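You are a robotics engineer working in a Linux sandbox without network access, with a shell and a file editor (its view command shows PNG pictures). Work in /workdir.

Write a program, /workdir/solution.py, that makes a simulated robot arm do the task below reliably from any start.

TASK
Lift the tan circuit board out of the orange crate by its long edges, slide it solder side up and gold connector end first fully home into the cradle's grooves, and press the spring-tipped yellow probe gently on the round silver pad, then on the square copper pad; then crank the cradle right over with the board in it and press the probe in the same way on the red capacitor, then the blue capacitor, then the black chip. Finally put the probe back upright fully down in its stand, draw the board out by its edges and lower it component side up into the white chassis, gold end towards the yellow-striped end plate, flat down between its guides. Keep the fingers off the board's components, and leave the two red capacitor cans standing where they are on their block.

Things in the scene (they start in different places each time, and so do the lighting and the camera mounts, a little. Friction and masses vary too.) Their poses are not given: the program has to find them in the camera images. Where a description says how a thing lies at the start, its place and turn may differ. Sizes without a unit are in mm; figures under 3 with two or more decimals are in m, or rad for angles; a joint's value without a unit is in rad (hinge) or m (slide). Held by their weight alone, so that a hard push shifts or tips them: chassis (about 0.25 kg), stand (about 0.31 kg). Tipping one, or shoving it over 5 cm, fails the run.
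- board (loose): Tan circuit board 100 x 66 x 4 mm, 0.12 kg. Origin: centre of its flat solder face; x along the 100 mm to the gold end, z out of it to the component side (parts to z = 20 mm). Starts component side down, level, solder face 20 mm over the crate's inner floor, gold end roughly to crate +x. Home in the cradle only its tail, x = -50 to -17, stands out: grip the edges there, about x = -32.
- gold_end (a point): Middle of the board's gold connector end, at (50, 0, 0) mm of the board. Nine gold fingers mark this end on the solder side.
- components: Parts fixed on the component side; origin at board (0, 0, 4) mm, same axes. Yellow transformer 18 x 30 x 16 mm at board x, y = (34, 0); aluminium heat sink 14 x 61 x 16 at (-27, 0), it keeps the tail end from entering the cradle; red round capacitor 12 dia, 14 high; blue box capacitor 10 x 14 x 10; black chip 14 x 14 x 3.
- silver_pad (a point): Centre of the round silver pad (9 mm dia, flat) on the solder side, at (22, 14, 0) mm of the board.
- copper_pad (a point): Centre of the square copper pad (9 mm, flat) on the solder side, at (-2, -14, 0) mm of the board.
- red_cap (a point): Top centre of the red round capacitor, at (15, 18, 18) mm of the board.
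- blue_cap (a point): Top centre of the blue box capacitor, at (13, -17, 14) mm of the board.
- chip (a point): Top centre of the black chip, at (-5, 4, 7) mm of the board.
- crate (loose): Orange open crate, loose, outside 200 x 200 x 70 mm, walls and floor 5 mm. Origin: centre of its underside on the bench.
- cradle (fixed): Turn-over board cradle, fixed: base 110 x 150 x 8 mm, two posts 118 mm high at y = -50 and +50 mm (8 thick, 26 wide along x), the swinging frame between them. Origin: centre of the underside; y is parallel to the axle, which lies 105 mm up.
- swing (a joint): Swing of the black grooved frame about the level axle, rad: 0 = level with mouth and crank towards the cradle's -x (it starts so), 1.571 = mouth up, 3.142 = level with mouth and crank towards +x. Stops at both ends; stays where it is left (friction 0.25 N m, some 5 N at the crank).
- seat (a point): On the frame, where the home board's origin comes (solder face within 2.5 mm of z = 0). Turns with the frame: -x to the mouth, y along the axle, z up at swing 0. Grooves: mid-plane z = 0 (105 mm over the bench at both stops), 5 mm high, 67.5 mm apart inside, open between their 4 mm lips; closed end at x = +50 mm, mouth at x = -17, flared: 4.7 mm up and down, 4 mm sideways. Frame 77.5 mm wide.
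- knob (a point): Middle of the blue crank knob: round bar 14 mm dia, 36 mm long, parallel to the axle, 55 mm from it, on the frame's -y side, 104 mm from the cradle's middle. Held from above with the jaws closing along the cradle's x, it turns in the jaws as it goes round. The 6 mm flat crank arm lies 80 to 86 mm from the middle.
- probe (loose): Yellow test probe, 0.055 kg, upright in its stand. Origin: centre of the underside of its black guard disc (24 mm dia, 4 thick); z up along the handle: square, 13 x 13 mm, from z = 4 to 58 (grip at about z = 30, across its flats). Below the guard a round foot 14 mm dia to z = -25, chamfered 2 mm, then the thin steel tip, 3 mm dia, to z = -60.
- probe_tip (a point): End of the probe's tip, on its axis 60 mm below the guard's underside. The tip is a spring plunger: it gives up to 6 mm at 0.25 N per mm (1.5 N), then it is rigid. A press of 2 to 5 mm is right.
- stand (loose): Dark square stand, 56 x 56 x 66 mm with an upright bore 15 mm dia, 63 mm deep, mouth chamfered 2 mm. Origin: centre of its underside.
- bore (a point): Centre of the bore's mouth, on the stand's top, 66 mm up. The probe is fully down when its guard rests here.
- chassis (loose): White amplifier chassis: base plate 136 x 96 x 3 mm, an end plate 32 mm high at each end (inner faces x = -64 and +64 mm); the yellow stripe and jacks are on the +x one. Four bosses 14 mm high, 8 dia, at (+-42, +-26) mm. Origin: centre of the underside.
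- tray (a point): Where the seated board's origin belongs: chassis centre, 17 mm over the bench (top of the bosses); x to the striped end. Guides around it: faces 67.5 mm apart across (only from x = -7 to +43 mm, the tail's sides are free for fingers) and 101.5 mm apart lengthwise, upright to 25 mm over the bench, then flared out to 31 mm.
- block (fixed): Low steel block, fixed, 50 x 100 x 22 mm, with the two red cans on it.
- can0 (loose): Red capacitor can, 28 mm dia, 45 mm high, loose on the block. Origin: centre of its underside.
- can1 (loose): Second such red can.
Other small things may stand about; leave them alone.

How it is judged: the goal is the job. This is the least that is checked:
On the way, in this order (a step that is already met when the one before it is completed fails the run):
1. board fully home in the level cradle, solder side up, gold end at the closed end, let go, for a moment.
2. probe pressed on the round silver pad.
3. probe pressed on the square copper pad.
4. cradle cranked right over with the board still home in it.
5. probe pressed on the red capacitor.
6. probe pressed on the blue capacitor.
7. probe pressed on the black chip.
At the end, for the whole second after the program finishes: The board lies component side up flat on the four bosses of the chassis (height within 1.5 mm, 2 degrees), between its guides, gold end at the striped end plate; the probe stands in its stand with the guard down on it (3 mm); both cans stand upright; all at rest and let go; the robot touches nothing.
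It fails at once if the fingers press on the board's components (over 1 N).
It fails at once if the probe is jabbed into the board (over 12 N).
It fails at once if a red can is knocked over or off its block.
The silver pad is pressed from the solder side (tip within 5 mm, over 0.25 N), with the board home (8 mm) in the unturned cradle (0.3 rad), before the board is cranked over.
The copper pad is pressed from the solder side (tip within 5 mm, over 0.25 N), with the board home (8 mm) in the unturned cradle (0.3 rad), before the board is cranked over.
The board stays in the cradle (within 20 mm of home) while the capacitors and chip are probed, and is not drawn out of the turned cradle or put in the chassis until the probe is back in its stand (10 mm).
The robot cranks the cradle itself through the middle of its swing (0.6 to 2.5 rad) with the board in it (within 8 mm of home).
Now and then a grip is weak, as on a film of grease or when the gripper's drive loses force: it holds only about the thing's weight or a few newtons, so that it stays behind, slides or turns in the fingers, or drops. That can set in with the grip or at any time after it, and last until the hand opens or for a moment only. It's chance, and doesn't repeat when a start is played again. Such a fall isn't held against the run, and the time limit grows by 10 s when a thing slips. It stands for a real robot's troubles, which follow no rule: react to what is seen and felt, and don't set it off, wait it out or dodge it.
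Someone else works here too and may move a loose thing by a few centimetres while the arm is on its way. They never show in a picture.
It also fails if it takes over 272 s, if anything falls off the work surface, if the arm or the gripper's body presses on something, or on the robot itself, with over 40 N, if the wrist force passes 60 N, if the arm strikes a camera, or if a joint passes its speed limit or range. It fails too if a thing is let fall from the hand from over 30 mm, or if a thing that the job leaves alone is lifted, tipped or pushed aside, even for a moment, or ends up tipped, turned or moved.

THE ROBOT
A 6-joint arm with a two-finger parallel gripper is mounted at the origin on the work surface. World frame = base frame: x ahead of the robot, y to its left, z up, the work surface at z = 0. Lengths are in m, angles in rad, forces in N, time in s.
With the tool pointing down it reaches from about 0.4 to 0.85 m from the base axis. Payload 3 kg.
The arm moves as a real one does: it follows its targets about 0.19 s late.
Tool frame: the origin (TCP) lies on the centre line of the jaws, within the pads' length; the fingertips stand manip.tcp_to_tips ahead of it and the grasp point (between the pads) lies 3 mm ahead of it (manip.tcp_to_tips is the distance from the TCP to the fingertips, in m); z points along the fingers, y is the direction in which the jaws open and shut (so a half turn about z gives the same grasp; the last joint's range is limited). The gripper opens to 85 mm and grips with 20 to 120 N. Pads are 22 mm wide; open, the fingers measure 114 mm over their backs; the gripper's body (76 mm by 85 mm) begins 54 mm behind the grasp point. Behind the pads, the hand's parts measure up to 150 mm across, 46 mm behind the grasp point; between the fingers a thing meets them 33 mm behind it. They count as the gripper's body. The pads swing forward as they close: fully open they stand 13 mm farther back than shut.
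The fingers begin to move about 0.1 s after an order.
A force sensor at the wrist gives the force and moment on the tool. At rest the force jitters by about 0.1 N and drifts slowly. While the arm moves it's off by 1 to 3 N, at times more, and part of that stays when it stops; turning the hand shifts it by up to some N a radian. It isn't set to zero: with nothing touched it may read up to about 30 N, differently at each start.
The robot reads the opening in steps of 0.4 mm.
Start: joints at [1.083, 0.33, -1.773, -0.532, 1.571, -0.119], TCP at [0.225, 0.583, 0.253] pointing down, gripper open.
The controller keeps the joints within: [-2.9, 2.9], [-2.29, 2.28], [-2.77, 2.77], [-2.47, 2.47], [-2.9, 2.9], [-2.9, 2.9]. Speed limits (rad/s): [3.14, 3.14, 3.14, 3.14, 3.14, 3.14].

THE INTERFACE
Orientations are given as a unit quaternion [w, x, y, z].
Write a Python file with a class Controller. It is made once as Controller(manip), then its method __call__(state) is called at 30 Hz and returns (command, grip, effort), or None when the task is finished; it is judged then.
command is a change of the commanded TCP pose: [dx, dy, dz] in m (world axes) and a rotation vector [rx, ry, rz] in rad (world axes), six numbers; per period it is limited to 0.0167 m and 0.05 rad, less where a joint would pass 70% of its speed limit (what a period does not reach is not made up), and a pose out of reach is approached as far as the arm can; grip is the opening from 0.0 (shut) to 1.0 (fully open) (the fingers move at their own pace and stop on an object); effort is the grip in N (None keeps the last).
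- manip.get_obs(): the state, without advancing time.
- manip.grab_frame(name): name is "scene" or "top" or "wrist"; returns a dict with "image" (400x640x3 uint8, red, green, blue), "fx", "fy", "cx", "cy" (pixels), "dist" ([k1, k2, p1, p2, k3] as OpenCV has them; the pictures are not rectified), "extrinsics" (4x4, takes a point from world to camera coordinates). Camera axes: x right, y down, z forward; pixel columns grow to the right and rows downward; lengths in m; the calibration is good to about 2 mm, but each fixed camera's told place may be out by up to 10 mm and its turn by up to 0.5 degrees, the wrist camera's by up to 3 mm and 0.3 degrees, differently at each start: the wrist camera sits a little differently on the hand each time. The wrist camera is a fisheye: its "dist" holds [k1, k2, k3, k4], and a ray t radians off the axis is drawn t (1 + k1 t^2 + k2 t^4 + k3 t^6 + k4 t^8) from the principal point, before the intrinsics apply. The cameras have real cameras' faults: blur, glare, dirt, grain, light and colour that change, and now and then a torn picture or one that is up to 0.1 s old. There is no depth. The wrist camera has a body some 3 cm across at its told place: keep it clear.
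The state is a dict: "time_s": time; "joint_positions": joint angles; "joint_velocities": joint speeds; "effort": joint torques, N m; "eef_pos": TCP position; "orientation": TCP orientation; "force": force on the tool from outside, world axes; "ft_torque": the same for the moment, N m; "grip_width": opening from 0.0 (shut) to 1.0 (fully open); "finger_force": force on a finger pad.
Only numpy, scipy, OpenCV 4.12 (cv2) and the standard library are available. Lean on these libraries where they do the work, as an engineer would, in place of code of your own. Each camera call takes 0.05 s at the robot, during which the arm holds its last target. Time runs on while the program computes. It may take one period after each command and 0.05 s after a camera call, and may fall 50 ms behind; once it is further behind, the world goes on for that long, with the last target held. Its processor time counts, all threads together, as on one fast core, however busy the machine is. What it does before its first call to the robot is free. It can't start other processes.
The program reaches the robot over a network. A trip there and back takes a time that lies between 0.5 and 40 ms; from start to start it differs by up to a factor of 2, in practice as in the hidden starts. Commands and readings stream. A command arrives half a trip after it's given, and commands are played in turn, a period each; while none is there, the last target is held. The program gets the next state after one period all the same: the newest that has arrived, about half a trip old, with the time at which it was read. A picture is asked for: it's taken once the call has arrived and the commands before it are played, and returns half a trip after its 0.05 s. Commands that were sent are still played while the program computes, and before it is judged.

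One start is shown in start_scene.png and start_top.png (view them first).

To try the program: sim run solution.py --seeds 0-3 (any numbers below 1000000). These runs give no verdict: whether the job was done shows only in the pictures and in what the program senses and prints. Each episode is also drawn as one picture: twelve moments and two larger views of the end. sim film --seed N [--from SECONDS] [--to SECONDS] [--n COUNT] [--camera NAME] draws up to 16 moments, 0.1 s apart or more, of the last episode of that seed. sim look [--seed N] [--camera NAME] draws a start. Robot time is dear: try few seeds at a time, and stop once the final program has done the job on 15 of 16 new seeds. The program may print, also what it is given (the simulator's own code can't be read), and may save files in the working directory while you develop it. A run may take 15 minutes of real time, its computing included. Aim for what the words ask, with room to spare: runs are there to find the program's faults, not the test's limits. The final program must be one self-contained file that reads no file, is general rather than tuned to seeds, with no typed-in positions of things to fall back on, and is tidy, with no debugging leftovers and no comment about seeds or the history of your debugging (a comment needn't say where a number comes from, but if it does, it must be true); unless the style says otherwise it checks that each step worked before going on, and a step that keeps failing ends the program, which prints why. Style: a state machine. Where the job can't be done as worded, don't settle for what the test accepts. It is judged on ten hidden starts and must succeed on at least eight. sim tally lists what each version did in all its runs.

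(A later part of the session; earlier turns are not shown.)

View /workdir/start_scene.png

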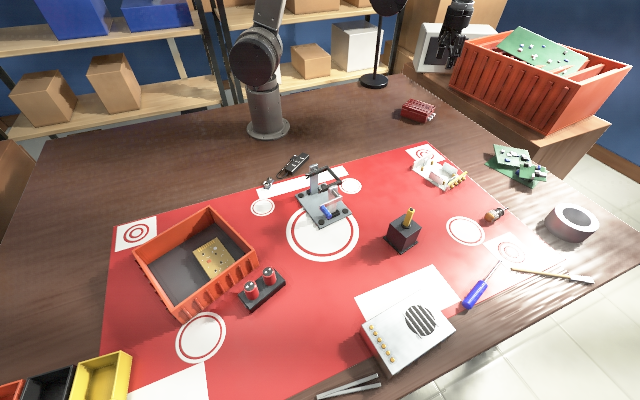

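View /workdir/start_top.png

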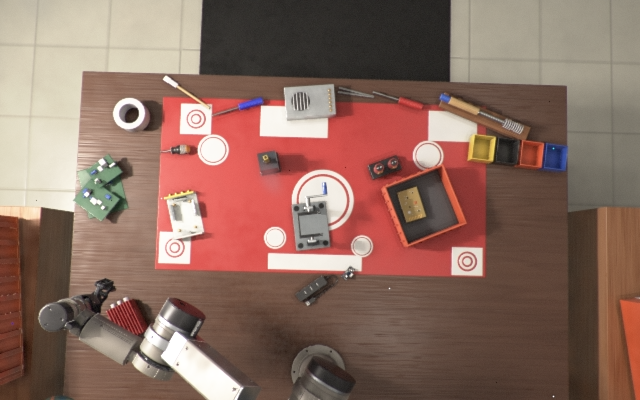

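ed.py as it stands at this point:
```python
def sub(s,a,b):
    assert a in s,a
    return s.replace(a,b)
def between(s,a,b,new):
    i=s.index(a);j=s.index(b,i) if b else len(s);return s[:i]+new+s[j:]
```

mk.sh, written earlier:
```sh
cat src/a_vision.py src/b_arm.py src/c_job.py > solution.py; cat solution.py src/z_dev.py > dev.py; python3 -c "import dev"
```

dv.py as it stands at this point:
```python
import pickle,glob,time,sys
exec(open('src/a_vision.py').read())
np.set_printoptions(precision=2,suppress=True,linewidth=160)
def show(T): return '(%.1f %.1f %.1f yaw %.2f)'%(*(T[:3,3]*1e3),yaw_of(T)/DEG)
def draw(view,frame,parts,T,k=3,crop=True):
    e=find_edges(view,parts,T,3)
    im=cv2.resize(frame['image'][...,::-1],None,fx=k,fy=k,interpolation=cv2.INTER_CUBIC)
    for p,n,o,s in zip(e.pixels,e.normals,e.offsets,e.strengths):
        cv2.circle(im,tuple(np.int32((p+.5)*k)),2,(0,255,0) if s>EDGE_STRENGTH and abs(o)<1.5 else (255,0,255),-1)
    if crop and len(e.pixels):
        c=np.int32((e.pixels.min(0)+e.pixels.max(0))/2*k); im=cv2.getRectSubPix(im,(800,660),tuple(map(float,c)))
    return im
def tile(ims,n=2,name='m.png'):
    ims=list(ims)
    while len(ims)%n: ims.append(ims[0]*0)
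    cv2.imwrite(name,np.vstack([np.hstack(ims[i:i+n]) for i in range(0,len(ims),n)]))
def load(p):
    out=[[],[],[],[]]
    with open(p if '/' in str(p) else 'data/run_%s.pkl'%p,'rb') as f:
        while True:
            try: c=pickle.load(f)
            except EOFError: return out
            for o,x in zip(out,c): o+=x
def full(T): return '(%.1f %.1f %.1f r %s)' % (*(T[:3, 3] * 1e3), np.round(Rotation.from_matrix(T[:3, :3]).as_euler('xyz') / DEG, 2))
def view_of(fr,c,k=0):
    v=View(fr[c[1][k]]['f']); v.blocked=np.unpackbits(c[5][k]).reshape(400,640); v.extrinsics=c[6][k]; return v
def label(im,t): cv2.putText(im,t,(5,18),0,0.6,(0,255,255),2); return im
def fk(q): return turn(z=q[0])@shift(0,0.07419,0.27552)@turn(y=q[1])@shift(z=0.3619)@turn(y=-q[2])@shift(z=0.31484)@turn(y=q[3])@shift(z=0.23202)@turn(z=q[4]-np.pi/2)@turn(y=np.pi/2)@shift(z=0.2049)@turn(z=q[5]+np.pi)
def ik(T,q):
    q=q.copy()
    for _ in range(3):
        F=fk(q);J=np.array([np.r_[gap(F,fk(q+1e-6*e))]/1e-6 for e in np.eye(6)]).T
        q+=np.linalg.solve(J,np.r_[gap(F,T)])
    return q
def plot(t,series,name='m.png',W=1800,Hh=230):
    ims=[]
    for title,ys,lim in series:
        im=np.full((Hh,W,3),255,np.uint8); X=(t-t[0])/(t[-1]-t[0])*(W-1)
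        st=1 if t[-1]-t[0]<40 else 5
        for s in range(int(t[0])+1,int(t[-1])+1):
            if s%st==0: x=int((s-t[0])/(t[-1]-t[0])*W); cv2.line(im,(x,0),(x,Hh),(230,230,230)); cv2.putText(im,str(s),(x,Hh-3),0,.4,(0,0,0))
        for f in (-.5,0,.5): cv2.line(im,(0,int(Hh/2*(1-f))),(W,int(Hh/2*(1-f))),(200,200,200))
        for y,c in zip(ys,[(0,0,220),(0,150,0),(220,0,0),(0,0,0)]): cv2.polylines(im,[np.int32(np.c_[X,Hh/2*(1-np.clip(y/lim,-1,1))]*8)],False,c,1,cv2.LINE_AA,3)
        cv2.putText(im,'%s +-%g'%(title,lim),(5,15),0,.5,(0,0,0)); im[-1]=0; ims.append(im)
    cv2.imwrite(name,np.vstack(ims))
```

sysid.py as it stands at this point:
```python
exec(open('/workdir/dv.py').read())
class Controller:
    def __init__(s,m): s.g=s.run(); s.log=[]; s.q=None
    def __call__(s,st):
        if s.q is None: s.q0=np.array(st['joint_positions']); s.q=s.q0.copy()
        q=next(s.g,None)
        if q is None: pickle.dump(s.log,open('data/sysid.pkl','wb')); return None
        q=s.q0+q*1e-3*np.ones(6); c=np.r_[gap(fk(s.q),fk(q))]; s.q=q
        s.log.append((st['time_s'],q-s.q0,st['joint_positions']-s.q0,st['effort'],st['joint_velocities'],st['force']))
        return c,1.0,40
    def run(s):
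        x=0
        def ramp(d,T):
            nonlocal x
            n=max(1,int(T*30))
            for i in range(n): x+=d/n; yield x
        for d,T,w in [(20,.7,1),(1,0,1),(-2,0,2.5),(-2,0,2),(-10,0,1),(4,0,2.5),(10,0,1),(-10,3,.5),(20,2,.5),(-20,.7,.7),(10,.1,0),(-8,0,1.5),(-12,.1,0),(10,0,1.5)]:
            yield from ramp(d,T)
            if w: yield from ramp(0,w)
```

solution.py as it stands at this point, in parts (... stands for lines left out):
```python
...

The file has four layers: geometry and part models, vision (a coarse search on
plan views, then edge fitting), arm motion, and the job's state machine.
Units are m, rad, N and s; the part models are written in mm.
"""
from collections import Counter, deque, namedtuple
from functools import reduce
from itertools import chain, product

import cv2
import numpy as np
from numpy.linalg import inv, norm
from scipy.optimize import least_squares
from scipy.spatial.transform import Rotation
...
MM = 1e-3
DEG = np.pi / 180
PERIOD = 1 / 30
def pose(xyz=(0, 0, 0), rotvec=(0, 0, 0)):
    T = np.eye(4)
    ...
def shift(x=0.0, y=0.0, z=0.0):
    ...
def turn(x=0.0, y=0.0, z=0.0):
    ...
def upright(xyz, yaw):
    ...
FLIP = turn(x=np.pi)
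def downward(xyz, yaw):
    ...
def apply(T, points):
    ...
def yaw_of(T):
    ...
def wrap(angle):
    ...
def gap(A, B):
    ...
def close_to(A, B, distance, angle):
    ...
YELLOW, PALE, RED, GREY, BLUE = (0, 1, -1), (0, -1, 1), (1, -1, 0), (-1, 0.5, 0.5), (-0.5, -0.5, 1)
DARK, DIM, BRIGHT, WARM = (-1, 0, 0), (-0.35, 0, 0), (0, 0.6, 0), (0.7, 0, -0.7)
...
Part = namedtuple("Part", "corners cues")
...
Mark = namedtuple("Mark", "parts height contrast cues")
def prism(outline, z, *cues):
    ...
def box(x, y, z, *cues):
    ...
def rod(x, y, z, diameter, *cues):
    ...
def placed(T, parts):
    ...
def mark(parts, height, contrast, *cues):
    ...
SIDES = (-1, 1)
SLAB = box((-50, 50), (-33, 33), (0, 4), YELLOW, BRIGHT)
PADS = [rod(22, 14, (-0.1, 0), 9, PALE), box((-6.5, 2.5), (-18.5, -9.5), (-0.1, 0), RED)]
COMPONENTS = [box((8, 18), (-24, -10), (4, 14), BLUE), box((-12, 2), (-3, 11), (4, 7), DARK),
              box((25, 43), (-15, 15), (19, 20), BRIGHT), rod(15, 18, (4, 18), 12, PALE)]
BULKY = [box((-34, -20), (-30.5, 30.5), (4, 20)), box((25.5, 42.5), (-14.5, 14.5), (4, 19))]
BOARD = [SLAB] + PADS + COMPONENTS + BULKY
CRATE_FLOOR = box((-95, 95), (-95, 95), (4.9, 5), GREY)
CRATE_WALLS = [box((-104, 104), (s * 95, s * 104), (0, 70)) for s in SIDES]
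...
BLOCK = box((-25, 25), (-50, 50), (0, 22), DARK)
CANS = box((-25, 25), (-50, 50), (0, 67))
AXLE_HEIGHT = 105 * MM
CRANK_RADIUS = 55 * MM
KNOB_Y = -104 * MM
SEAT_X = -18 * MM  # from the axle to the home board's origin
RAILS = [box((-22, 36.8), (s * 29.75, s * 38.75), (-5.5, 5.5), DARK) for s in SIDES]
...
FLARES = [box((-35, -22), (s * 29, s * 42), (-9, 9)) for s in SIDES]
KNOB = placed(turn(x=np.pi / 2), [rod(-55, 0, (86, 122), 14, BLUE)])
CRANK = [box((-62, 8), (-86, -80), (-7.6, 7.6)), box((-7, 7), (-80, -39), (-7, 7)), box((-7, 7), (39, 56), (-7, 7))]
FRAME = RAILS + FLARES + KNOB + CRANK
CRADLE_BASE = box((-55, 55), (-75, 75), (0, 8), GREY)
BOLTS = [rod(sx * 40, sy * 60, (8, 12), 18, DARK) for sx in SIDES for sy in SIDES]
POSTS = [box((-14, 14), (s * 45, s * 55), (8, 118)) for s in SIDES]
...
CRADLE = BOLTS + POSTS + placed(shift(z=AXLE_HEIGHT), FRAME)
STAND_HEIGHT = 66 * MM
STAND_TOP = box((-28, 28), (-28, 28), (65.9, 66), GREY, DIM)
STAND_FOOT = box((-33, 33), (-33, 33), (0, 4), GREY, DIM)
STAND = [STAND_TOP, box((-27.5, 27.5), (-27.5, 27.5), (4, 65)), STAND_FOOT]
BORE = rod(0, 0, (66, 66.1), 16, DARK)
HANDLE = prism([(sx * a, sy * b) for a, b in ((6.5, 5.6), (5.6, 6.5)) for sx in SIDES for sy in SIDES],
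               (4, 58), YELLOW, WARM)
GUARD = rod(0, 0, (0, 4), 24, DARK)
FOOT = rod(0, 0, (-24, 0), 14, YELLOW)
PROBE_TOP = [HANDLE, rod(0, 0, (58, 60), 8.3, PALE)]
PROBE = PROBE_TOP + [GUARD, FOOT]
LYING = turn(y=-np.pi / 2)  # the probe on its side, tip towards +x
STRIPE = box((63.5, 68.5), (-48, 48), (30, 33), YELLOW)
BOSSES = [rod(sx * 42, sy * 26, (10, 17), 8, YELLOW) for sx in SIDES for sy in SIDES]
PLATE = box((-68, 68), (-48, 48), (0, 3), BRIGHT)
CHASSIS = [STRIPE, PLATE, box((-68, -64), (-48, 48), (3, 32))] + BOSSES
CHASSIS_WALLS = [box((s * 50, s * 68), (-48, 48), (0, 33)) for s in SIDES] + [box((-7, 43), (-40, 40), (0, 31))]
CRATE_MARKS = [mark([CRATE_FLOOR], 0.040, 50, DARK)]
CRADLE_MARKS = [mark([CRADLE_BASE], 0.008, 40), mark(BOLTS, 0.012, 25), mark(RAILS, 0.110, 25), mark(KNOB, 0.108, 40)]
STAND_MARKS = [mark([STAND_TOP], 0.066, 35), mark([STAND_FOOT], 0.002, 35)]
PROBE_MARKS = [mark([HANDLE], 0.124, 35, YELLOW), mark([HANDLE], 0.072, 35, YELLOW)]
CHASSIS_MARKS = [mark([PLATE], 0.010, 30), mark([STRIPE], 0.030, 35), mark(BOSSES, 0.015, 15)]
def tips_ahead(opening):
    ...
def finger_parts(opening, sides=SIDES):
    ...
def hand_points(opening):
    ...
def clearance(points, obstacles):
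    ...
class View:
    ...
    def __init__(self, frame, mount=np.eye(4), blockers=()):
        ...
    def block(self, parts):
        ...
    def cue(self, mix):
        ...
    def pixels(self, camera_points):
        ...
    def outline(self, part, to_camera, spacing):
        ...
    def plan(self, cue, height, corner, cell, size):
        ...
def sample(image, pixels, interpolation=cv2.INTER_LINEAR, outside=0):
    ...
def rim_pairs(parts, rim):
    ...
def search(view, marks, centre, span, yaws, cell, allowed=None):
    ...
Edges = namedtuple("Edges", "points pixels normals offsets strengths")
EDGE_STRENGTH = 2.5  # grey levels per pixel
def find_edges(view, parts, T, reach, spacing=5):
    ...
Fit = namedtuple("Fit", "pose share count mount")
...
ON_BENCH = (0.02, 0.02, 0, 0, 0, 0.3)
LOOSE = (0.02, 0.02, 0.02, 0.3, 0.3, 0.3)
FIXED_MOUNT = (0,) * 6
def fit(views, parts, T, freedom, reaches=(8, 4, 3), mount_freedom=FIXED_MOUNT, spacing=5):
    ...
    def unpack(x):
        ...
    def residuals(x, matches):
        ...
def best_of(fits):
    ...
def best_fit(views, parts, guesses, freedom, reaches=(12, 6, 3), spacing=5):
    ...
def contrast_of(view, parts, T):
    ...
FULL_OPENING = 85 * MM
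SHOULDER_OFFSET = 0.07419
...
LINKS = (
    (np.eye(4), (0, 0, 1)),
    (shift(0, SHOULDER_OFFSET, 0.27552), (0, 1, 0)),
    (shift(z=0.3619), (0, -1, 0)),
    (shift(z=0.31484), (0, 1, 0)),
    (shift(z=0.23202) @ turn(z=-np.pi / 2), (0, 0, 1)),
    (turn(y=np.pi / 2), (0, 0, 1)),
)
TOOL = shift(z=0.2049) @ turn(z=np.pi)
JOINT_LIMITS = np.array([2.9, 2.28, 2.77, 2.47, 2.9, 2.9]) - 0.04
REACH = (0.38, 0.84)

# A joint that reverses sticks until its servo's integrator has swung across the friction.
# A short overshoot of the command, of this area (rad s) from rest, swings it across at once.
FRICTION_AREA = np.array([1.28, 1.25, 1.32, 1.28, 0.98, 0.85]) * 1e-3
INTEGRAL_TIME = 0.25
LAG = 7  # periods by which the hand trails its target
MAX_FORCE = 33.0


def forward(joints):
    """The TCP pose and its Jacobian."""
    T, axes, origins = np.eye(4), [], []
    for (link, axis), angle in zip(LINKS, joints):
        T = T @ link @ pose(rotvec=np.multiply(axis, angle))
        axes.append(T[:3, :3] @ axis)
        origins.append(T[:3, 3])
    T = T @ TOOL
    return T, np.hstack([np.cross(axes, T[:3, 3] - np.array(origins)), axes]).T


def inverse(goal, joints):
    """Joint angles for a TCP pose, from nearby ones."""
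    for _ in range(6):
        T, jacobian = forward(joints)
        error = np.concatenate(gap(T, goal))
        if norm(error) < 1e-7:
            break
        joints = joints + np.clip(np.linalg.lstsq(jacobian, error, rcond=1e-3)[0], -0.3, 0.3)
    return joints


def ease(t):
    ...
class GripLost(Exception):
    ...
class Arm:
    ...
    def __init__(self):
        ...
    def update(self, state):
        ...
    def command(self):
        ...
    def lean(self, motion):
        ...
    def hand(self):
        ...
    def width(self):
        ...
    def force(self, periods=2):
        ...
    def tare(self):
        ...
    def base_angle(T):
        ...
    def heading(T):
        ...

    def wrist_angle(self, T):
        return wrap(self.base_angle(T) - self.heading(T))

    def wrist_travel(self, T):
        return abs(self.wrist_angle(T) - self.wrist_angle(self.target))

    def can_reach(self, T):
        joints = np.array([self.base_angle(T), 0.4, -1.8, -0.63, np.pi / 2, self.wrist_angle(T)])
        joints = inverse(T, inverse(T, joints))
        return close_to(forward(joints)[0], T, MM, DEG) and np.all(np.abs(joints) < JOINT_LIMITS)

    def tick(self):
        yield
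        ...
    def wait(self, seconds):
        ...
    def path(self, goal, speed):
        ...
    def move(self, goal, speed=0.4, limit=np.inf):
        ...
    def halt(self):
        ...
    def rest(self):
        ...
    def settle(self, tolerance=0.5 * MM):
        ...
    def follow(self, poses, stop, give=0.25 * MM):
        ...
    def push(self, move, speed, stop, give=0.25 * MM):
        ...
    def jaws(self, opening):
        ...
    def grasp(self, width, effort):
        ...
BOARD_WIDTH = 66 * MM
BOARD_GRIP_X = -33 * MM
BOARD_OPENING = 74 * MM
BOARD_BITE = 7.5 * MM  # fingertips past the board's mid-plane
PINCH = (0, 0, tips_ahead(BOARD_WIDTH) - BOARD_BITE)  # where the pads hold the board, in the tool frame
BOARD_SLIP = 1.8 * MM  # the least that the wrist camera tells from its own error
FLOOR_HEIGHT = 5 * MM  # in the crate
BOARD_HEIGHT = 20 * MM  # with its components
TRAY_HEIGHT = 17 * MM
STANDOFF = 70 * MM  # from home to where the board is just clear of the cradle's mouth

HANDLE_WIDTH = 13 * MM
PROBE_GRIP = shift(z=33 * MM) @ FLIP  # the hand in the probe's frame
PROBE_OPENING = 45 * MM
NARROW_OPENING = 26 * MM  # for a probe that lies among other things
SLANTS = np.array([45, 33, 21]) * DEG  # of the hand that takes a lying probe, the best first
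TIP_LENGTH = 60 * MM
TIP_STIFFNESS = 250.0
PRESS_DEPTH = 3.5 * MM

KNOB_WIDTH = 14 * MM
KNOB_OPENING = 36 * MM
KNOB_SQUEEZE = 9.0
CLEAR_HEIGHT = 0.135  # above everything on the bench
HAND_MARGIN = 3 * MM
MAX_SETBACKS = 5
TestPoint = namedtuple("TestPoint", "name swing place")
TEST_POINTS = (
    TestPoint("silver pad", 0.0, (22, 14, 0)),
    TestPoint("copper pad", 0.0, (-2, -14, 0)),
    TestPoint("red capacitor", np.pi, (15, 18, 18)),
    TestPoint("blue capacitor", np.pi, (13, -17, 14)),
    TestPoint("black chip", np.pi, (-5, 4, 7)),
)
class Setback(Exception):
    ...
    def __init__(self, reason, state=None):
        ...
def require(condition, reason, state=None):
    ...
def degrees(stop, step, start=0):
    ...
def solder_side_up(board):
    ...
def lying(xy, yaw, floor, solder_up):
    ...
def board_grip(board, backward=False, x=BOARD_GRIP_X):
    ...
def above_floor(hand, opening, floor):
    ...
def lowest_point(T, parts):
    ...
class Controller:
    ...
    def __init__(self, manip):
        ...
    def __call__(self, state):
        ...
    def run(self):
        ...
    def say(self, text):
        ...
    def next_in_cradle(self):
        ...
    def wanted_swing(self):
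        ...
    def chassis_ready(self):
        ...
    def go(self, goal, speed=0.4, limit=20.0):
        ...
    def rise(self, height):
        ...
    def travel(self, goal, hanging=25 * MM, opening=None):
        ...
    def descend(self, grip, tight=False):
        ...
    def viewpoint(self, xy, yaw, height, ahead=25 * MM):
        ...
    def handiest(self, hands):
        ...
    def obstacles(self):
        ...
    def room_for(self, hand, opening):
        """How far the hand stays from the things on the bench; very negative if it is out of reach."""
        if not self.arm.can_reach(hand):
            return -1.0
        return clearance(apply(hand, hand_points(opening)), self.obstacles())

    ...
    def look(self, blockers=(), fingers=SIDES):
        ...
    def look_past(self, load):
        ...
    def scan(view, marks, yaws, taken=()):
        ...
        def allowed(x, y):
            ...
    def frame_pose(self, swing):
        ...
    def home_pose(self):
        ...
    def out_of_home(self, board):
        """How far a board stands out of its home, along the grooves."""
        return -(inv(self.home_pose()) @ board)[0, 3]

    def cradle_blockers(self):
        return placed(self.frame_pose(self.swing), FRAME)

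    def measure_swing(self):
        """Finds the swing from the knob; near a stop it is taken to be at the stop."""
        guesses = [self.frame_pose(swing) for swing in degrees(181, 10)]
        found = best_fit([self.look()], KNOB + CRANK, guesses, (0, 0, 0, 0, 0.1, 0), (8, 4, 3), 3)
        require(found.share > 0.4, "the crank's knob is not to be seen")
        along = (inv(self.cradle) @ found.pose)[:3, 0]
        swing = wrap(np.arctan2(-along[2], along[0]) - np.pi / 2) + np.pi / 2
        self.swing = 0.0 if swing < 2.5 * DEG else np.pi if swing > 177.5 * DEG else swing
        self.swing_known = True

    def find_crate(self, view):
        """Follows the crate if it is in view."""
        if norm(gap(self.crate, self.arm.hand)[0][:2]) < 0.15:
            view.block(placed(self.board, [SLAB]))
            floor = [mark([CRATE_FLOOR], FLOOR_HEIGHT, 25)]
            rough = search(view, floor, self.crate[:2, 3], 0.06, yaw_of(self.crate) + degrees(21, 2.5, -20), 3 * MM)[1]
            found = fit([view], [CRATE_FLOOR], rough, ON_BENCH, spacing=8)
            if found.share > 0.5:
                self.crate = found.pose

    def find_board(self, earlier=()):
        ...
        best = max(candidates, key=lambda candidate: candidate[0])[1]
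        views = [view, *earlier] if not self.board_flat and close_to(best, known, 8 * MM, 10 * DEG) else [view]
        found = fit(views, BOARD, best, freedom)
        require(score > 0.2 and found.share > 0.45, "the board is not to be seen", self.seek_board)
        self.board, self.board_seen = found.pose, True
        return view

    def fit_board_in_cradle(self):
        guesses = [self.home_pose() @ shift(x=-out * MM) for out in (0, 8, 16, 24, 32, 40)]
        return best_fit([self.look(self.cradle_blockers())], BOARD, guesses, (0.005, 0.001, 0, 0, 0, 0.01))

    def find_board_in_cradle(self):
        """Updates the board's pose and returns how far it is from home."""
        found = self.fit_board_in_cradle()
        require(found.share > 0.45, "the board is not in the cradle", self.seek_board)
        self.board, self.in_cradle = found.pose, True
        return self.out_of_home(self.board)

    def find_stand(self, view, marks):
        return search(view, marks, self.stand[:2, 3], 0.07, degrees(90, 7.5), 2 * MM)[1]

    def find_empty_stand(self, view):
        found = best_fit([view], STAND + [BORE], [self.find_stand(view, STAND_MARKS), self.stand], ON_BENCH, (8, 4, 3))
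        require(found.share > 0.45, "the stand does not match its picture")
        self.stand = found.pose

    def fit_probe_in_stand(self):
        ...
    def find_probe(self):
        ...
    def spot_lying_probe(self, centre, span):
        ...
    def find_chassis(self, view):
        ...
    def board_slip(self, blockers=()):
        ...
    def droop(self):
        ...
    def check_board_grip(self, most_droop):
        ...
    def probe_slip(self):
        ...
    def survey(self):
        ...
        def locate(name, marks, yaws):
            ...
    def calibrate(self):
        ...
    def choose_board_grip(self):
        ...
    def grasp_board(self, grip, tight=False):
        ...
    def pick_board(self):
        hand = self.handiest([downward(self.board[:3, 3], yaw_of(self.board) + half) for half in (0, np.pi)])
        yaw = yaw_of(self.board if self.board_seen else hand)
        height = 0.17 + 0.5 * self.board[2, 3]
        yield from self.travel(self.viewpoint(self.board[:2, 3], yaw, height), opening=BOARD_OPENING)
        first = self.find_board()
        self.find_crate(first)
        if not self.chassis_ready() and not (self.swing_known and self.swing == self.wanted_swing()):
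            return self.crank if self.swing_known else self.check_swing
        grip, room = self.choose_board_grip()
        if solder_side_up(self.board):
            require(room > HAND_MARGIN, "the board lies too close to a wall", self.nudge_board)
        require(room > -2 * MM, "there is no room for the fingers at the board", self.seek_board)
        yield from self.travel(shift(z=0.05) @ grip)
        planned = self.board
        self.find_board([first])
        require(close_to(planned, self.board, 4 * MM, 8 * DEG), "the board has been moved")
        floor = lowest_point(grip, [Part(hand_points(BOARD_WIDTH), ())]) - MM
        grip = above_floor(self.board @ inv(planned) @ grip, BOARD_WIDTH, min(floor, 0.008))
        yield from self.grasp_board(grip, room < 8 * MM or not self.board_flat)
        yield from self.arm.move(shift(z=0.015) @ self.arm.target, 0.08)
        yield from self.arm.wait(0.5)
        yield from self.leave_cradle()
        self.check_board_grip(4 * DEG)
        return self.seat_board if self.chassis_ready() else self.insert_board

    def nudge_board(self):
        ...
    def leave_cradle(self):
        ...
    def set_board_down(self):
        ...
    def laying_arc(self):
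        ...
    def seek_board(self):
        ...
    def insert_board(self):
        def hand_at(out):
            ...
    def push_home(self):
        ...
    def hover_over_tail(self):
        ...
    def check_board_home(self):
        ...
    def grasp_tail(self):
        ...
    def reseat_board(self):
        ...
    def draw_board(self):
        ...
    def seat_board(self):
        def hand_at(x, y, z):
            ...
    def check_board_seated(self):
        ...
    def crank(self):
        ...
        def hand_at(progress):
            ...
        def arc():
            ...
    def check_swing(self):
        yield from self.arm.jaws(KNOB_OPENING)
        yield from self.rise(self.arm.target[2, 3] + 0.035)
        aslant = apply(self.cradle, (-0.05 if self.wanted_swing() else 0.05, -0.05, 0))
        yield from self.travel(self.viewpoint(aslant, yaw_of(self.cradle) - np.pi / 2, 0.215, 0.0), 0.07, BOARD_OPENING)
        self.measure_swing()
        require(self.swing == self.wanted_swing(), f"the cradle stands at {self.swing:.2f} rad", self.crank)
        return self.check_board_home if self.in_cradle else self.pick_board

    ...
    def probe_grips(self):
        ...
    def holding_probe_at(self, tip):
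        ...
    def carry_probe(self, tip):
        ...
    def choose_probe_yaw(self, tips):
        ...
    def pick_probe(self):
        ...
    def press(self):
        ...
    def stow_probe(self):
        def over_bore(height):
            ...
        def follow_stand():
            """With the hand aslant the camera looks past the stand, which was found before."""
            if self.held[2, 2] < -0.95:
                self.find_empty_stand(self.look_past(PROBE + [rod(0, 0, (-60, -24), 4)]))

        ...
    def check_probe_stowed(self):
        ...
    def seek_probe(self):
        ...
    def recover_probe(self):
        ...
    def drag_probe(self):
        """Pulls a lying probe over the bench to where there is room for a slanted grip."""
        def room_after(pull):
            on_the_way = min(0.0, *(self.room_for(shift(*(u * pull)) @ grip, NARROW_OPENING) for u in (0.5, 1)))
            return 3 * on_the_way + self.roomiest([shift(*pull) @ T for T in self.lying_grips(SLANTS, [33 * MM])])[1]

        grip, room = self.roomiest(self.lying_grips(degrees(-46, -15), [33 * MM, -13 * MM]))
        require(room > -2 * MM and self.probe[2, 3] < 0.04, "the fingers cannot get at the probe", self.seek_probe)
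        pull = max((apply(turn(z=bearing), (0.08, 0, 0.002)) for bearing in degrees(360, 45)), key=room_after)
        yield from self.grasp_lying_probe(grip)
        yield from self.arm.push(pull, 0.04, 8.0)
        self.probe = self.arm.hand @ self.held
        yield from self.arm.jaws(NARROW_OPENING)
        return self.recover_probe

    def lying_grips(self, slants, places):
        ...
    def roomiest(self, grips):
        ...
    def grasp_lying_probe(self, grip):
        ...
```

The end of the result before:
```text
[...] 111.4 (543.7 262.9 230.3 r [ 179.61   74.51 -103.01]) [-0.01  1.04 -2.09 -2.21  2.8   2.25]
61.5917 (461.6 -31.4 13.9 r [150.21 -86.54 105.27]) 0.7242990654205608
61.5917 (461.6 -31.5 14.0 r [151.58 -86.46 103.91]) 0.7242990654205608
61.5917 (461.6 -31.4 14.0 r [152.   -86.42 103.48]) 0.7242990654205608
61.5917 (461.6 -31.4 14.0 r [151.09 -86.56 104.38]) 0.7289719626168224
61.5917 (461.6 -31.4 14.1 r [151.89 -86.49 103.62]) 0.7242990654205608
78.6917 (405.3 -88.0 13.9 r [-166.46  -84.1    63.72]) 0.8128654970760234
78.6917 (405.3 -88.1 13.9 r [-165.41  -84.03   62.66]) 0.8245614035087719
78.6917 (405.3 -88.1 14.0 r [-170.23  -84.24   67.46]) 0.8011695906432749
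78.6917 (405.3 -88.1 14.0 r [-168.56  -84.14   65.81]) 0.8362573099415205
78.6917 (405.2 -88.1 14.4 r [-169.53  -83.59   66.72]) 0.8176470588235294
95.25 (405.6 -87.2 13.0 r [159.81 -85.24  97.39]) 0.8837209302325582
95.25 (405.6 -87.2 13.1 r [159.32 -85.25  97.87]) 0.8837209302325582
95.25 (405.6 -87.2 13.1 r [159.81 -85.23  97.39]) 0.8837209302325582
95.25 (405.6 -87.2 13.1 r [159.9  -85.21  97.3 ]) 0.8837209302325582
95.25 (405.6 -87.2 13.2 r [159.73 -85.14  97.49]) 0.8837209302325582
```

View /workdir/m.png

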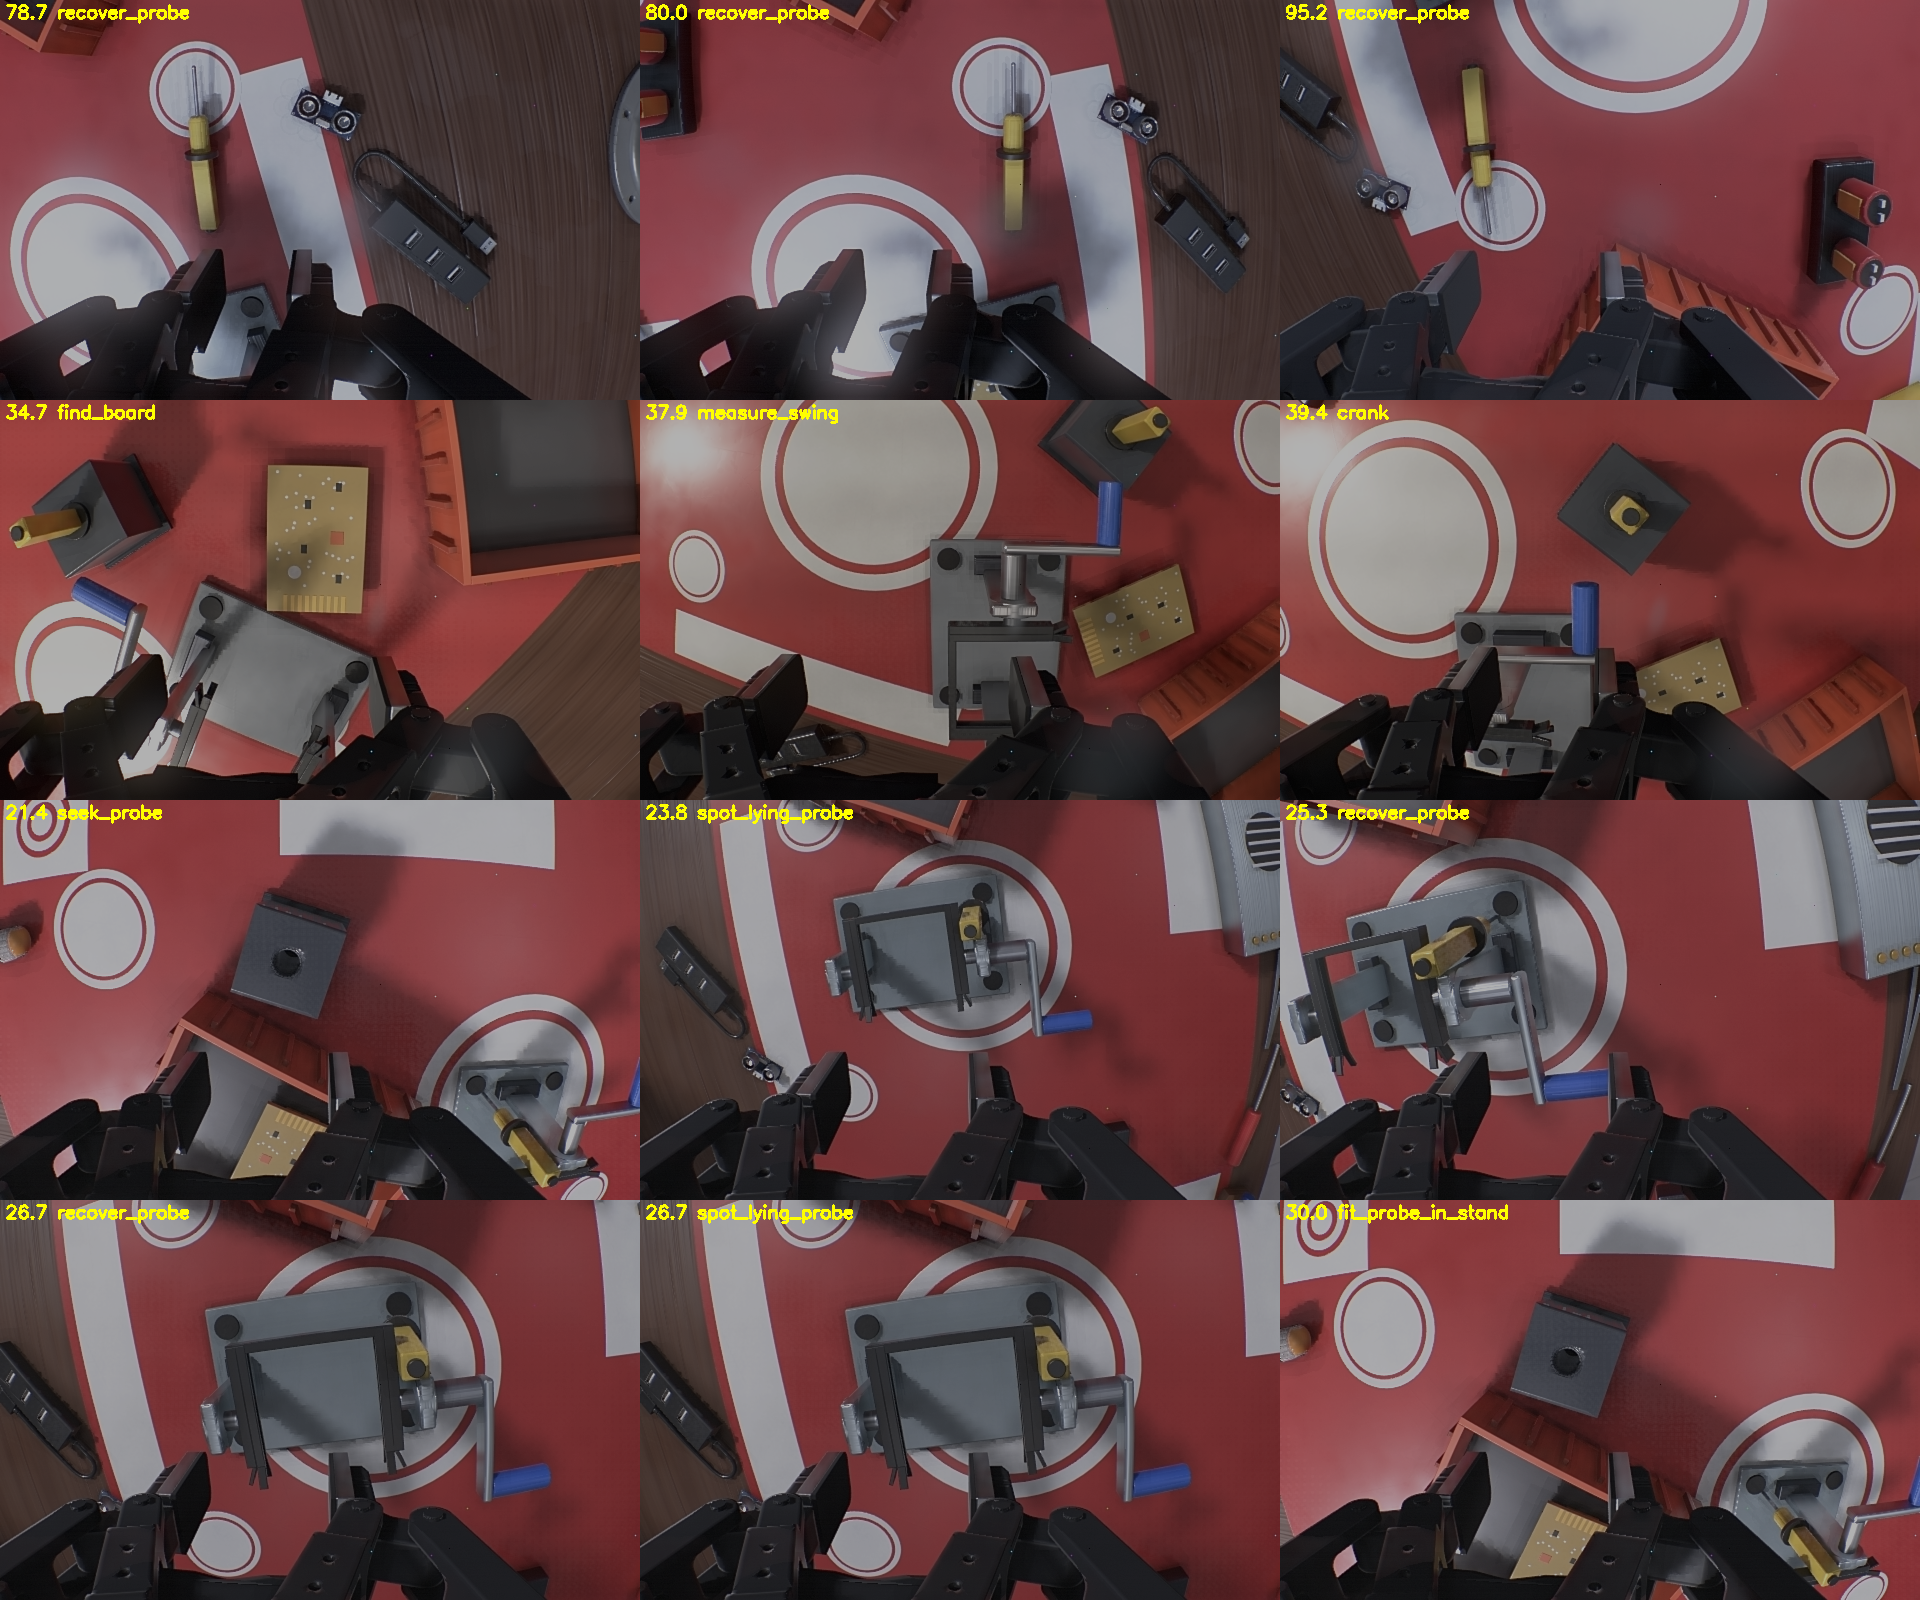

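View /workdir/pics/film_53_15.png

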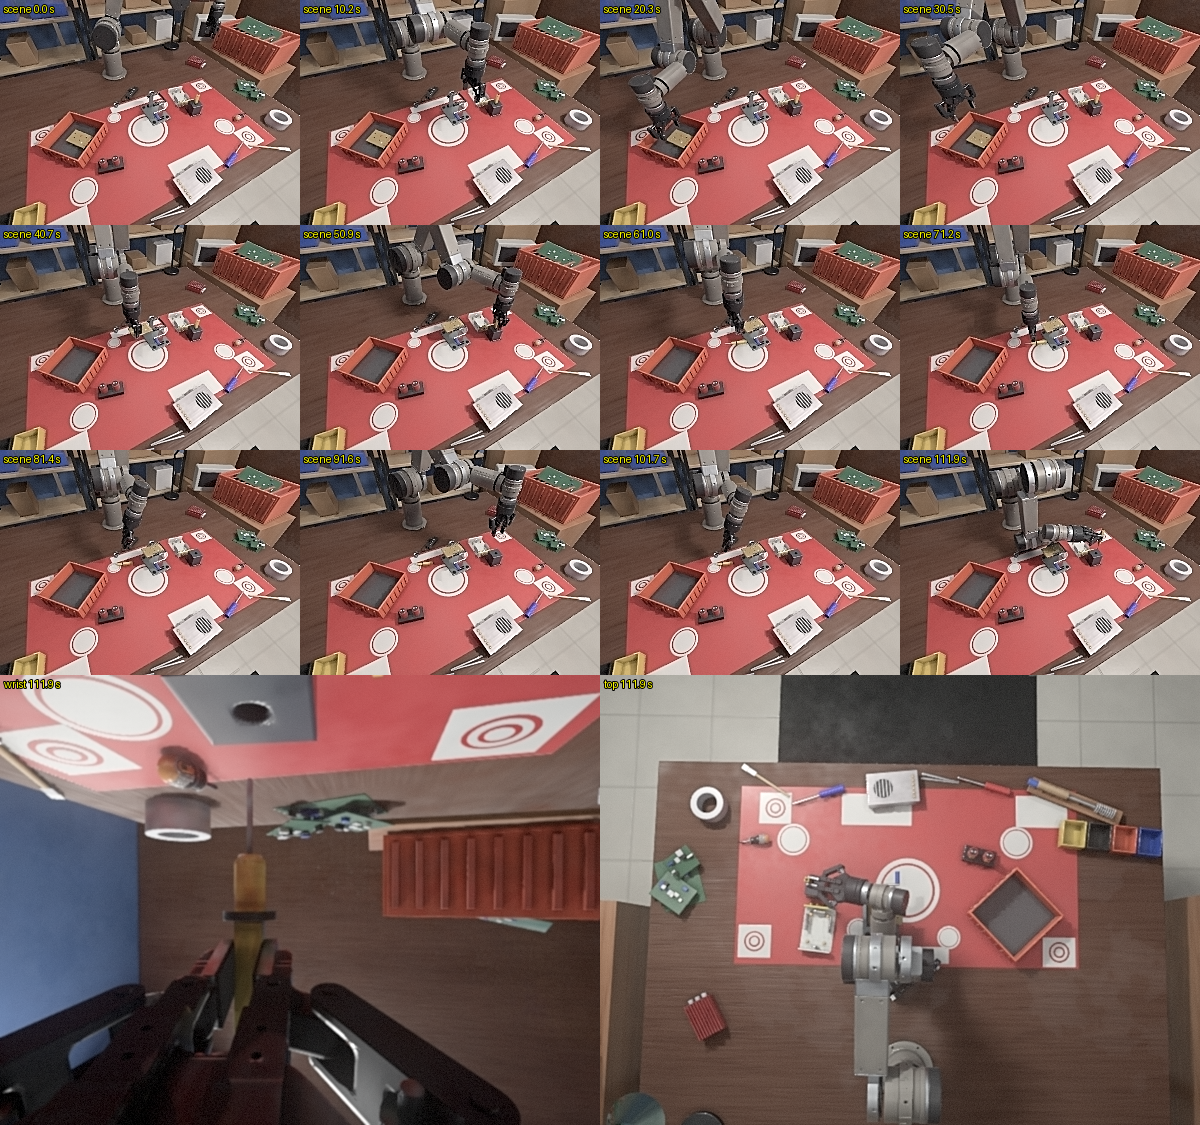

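```bash
cd /workdir && python - <<'E'
exec(open('dv.py').read())
def test(f,C,mount):
    import solution as S
    v=View(f['f'],mount,placed(f['hand'],finger_parts(f['width'])))
    res={}
    for sw in np.arange(0,181,10)*DEG:
        r=fit([v],KNOB+CRANK,C@shift(z=AXLE_HEIGHT)@turn(y=sw),(0,0,0,0,.1,0),(8,4,3),spacing=3)
        a=(inv(C)@r.pose)[:3,0]; s=wrap(np.arctan2(-a[2],a[0])-np.pi/2)+np.pi/2
        k=round(s/DEG/6)
        if r.share*r.count>res.get(k,(0,0,0))[1]*res.get(k,(0,0,0))[2]: res[k]=(round(s/DEG,1),round(r.share,2),r.count)
    return [tuple(map(float,x)) for x in sorted(res.values(),key=lambda x:-x[1]*x[2])[:2]]
for id in '2377562675 2376437672 2376323017 2376511966 2956003095 2956250310 3729157164 3729180909 4123712231 3429599409'.split():
    fr,calls,log,said=load(id); C=fr[-1]['cradle']; m=fr[-1]['mount']
    ms=[f for f in fr if f['who']=='measure_swing'][:1]; hv=[f for f in fr if f['who']=='fit_board_in_cradle' and f['swing']>1][:1]
    print(id,'old',[test(f,C,m) for f in ms],'calib',test(fr[1],C,m),'hover',[test(f,C,m) for f in hv])
E
```

```text
2377562675 old [[(179.9, 1.0, 53.0), (122.8, 0.58, 38.0)]] calib [(0.5, 1.0, 42.0), (45.3, 0.49, 23.0)] hover [[(178.7, 1.0, 54.0), (143.9, 0.11, 8.0)]]
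2376437672 old [[(179.7, 1.0, 52.0), (125.0, 0.56, 36.0)]] calib [(-0.1, 1.0, 37.0), (48.1, 0.53, 19.0)] hover [[(178.6, 1.0, 53.0), (143.5, 0.13, 9.0)]]
2376323017 old [[(179.6, 0.98, 52.0), (149.7, 0.51, 30.0)]] calib [(-0.3, 1.0, 42.0), (52.8, 0.52, 23.0)] hover [[(179.0, 1.0, 52.0), (7.9, 0.13, 9.0)]]
2376511966 old [[(179.4, 0.96, 51.0), (123.9, 0.52, 33.0)]] calib [(-0.3, 1.0, 29.0), (51.3, 0.46, 16.0)] hover [[(179.0, 1.0, 52.0), (68.8, 0.48, 15.0)]]
2956003095 old [[(179.9, 1.0, 53.0), (126.0, 0.51, 32.0)]] calib [(-0.5, 1.0, 24.0), (54.2, 0.5, 12.0)] hover [[(178.9, 1.0, 53.0), (144.0, 0.13, 9.0)]]
2956250310 old [[(179.8, 1.0, 55.0), (123.9, 0.57, 37.0)]] calib [(-0.4, 1.0, 43.0), (55.2, 0.49, 20.0)] hover [[(178.8, 1.0, 55.0), (144.4, 0.11, 8.0)]]
3729157164 old [[(178.9, 1.0, 53.0), (149.6, 0.64, 38.0)]] calib [(0.2, 1.0, 44.0), (42.8, 0.47, 23.0)] hover [[(177.8, 1.0, 54.0), (142.6, 0.1, 7.0)]]
3729180909 old [[(180.0, 1.0, 53.0), (122.3, 0.55, 35.0)]] calib [(-0.3, 1.0, 50.0), (57.3, 0.49, 24.0)] hover [[(179.0, 1.0, 52.0), (141.4, 0.1, 7.0)]]
4123712231 old [[(39.1, 0.97, 58.0), (0.8, 1.0, 53.0)]] calib [(-0.3, 0.98, 49.0), (54.0, 0.43, 24.0)] hover []
3429599409 old [[(179.6, 1.0, 54.0), (121.4, 0.71, 46.0)]] calib [(-0.0, 1.0, 29.0), (51.2, 0.5, 15.0)] hover [[(177.8, 1.0, 54.0), (145.4, 0.11, 8.0)]]
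```

```bash
cd /workdir && python - <<'E'
from ed import *
s=open('src/c_job.py').read()
s=between(s,"        aslant = apply(self.cradle","        self.measure_swing()","""        # Views from the side, in which the knob at its stop hides no other place on its circle.
        x, y, yaw = (-0.05, -0.05, -np.pi / 2) if self.wanted_swing() else (-0.015, -0.06, 0.0)
        hand = self.viewpoint(apply(self.cradle, (x, y, 0)), yaw_of(self.cradle) + yaw, 0.215, 0.0)
        yield from self.travel(hand, 0.07, BOARD_OPENING)
""")
s=sub(s,"SLANTS = np.array([45, 33, 21]) * DEG","SLANTS = np.array([45, 37]) * DEG")
s=sub(s,"""        if not self.arm.can_reach(hand):
            return -1.0
        return clearance(apply(hand, hand_points(opening)), self.obstacles())
""","""        joints = self.arm.joints_for(hand)
        if joints is None:
            return -1.0
        obstacles = self.obstacles()
        return min(clearance(apply(hand, hand_points(opening)), obstacles),
                   clearance(joint_frames(joints)[3:, :3, 3], obstacles) - WRIST_RADIUS)
""")
s=sub(s,"""        pull = max((apply(turn(z=bearing), (0.08, 0, 0.002)) for bearing in degrees(360, 45)), key=room_after)
""","""        pulls = [apply(turn(z=bearing), (length, 0, 0.002)) for length in (0.08, 0.14) for bearing in degrees(360, 45)]
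        pull = max(pulls, key=room_after)
""")
open('src/c_job.py','w').write(s)
s=open('src/b_arm.py').read()
s=between(s,"def forward(joints):","def inverse(",'''def joint_frames(joints):
    turns = [link @ pose(rotvec=np.multiply(axis, angle)) for (link, axis), angle in zip(LINKS, joints)]
    return np.array(list(accumulate(turns, np.matmul)))


def forward(joints):
    """The TCP pose and its Jacobian."""
    frames = joint_frames(joints)
    axes = [frame[:3, :3] @ axis for frame, (_, axis) in zip(frames, LINKS)]
    T = frames[-1] @ TOOL
    return T, np.hstack([np.cross(axes, T[:3, 3] - frames[:, :3, 3]), axes]).T


''')
s=sub(s,"""    def can_reach(self, T):
""","""    def joints_for(self, T):
        \"\"\"The joint angles for a hand pose, or None if it is out of reach.\"\"\"
""")
s=sub(s,"""        return close_to(forward(joints)[0], T, MM, DEG) and np.all(np.abs(joints) < JOINT_LIMITS)
""","""        return joints if close_to(forward(joints)[0], T, MM, DEG) and np.all(np.abs(joints) < JOINT_LIMITS) else None
""")
s=sub(s,"REACH = (0.38, 0.84)\n","REACH = (0.38, 0.84)\nWRIST_RADIUS = 0.095  # holds the housing of a wrist joint\n")
open('src/b_arm.py','w').write(s)
s=open('src/a_vision.py').read()
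s=sub(s,"from itertools import chain, product","from itertools import accumulate, chain, product")
open('src/a_vision.py','w').write(s)
E
sh mk.sh; awk 'length>120' solution.py; python - <<'E'
exec(open('/workdir/dv.py').read())
import solution as S, time
fr,calls,log,said=load('4124878686'); C=fr[-1]['cradle']
print('calib hand',full(inv(C)@fr[1]['hand']))
c=S.Controller(None); c.cradle=C; c.in_cradle=True
c.crate=[x for x in calls if x[0]=='find_crate'][-1][4][0]; c.stand=[x for x in calls if x[0]=='find_empty_stand'][-1][4][0]
c.chassis=c.block=shift(2,0,0)
for l in log[-30::7]+[log[-1]]:
    J=S.joint_frames(l[8]); print(l[0],norm(S.forward(l[8])[0]-l[1]),J[3:,:3,3].ravel(),[round(clearance(J[k:k+1,:3,3],c.obstacles())*1e3) for k in (3,4,5)])
E
```

```text
calib hand (-10.2 -55.7 195.4 r [179.96  -0.03  -1.8 ])
110.675 4.202742737468035e-13 [0.31 0.07 0.16 0.5  0.07 0.29 0.5  0.07 0.29] [98, 174, 174]
110.9083 4.20618671862543e-13 [0.31 0.07 0.15 0.5  0.07 0.29 0.5  0.07 0.29] [98, 172, 172]
111.2083 4.203193185923225e-13 [0.31 0.07 0.15 0.5  0.07 0.29 0.5  0.07 0.29] [98, 171, 171]
111.4417 4.204426729352658e-13 [0.32 0.07 0.14 0.5  0.07 0.28 0.5  0.07 0.28] [93, 166, 166]
111.675 4.2064072962072494e-13 [0.32 0.07 0.12 0.5  0.07 0.26 0.5  0.07 0.26] [91, 143, 143]
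111.7083 4.205999057689072e-13 [0.32 0.07 0.11 0.5  0.07 0.26 0.5  0.07 0.26] [91, 138, 138]
```

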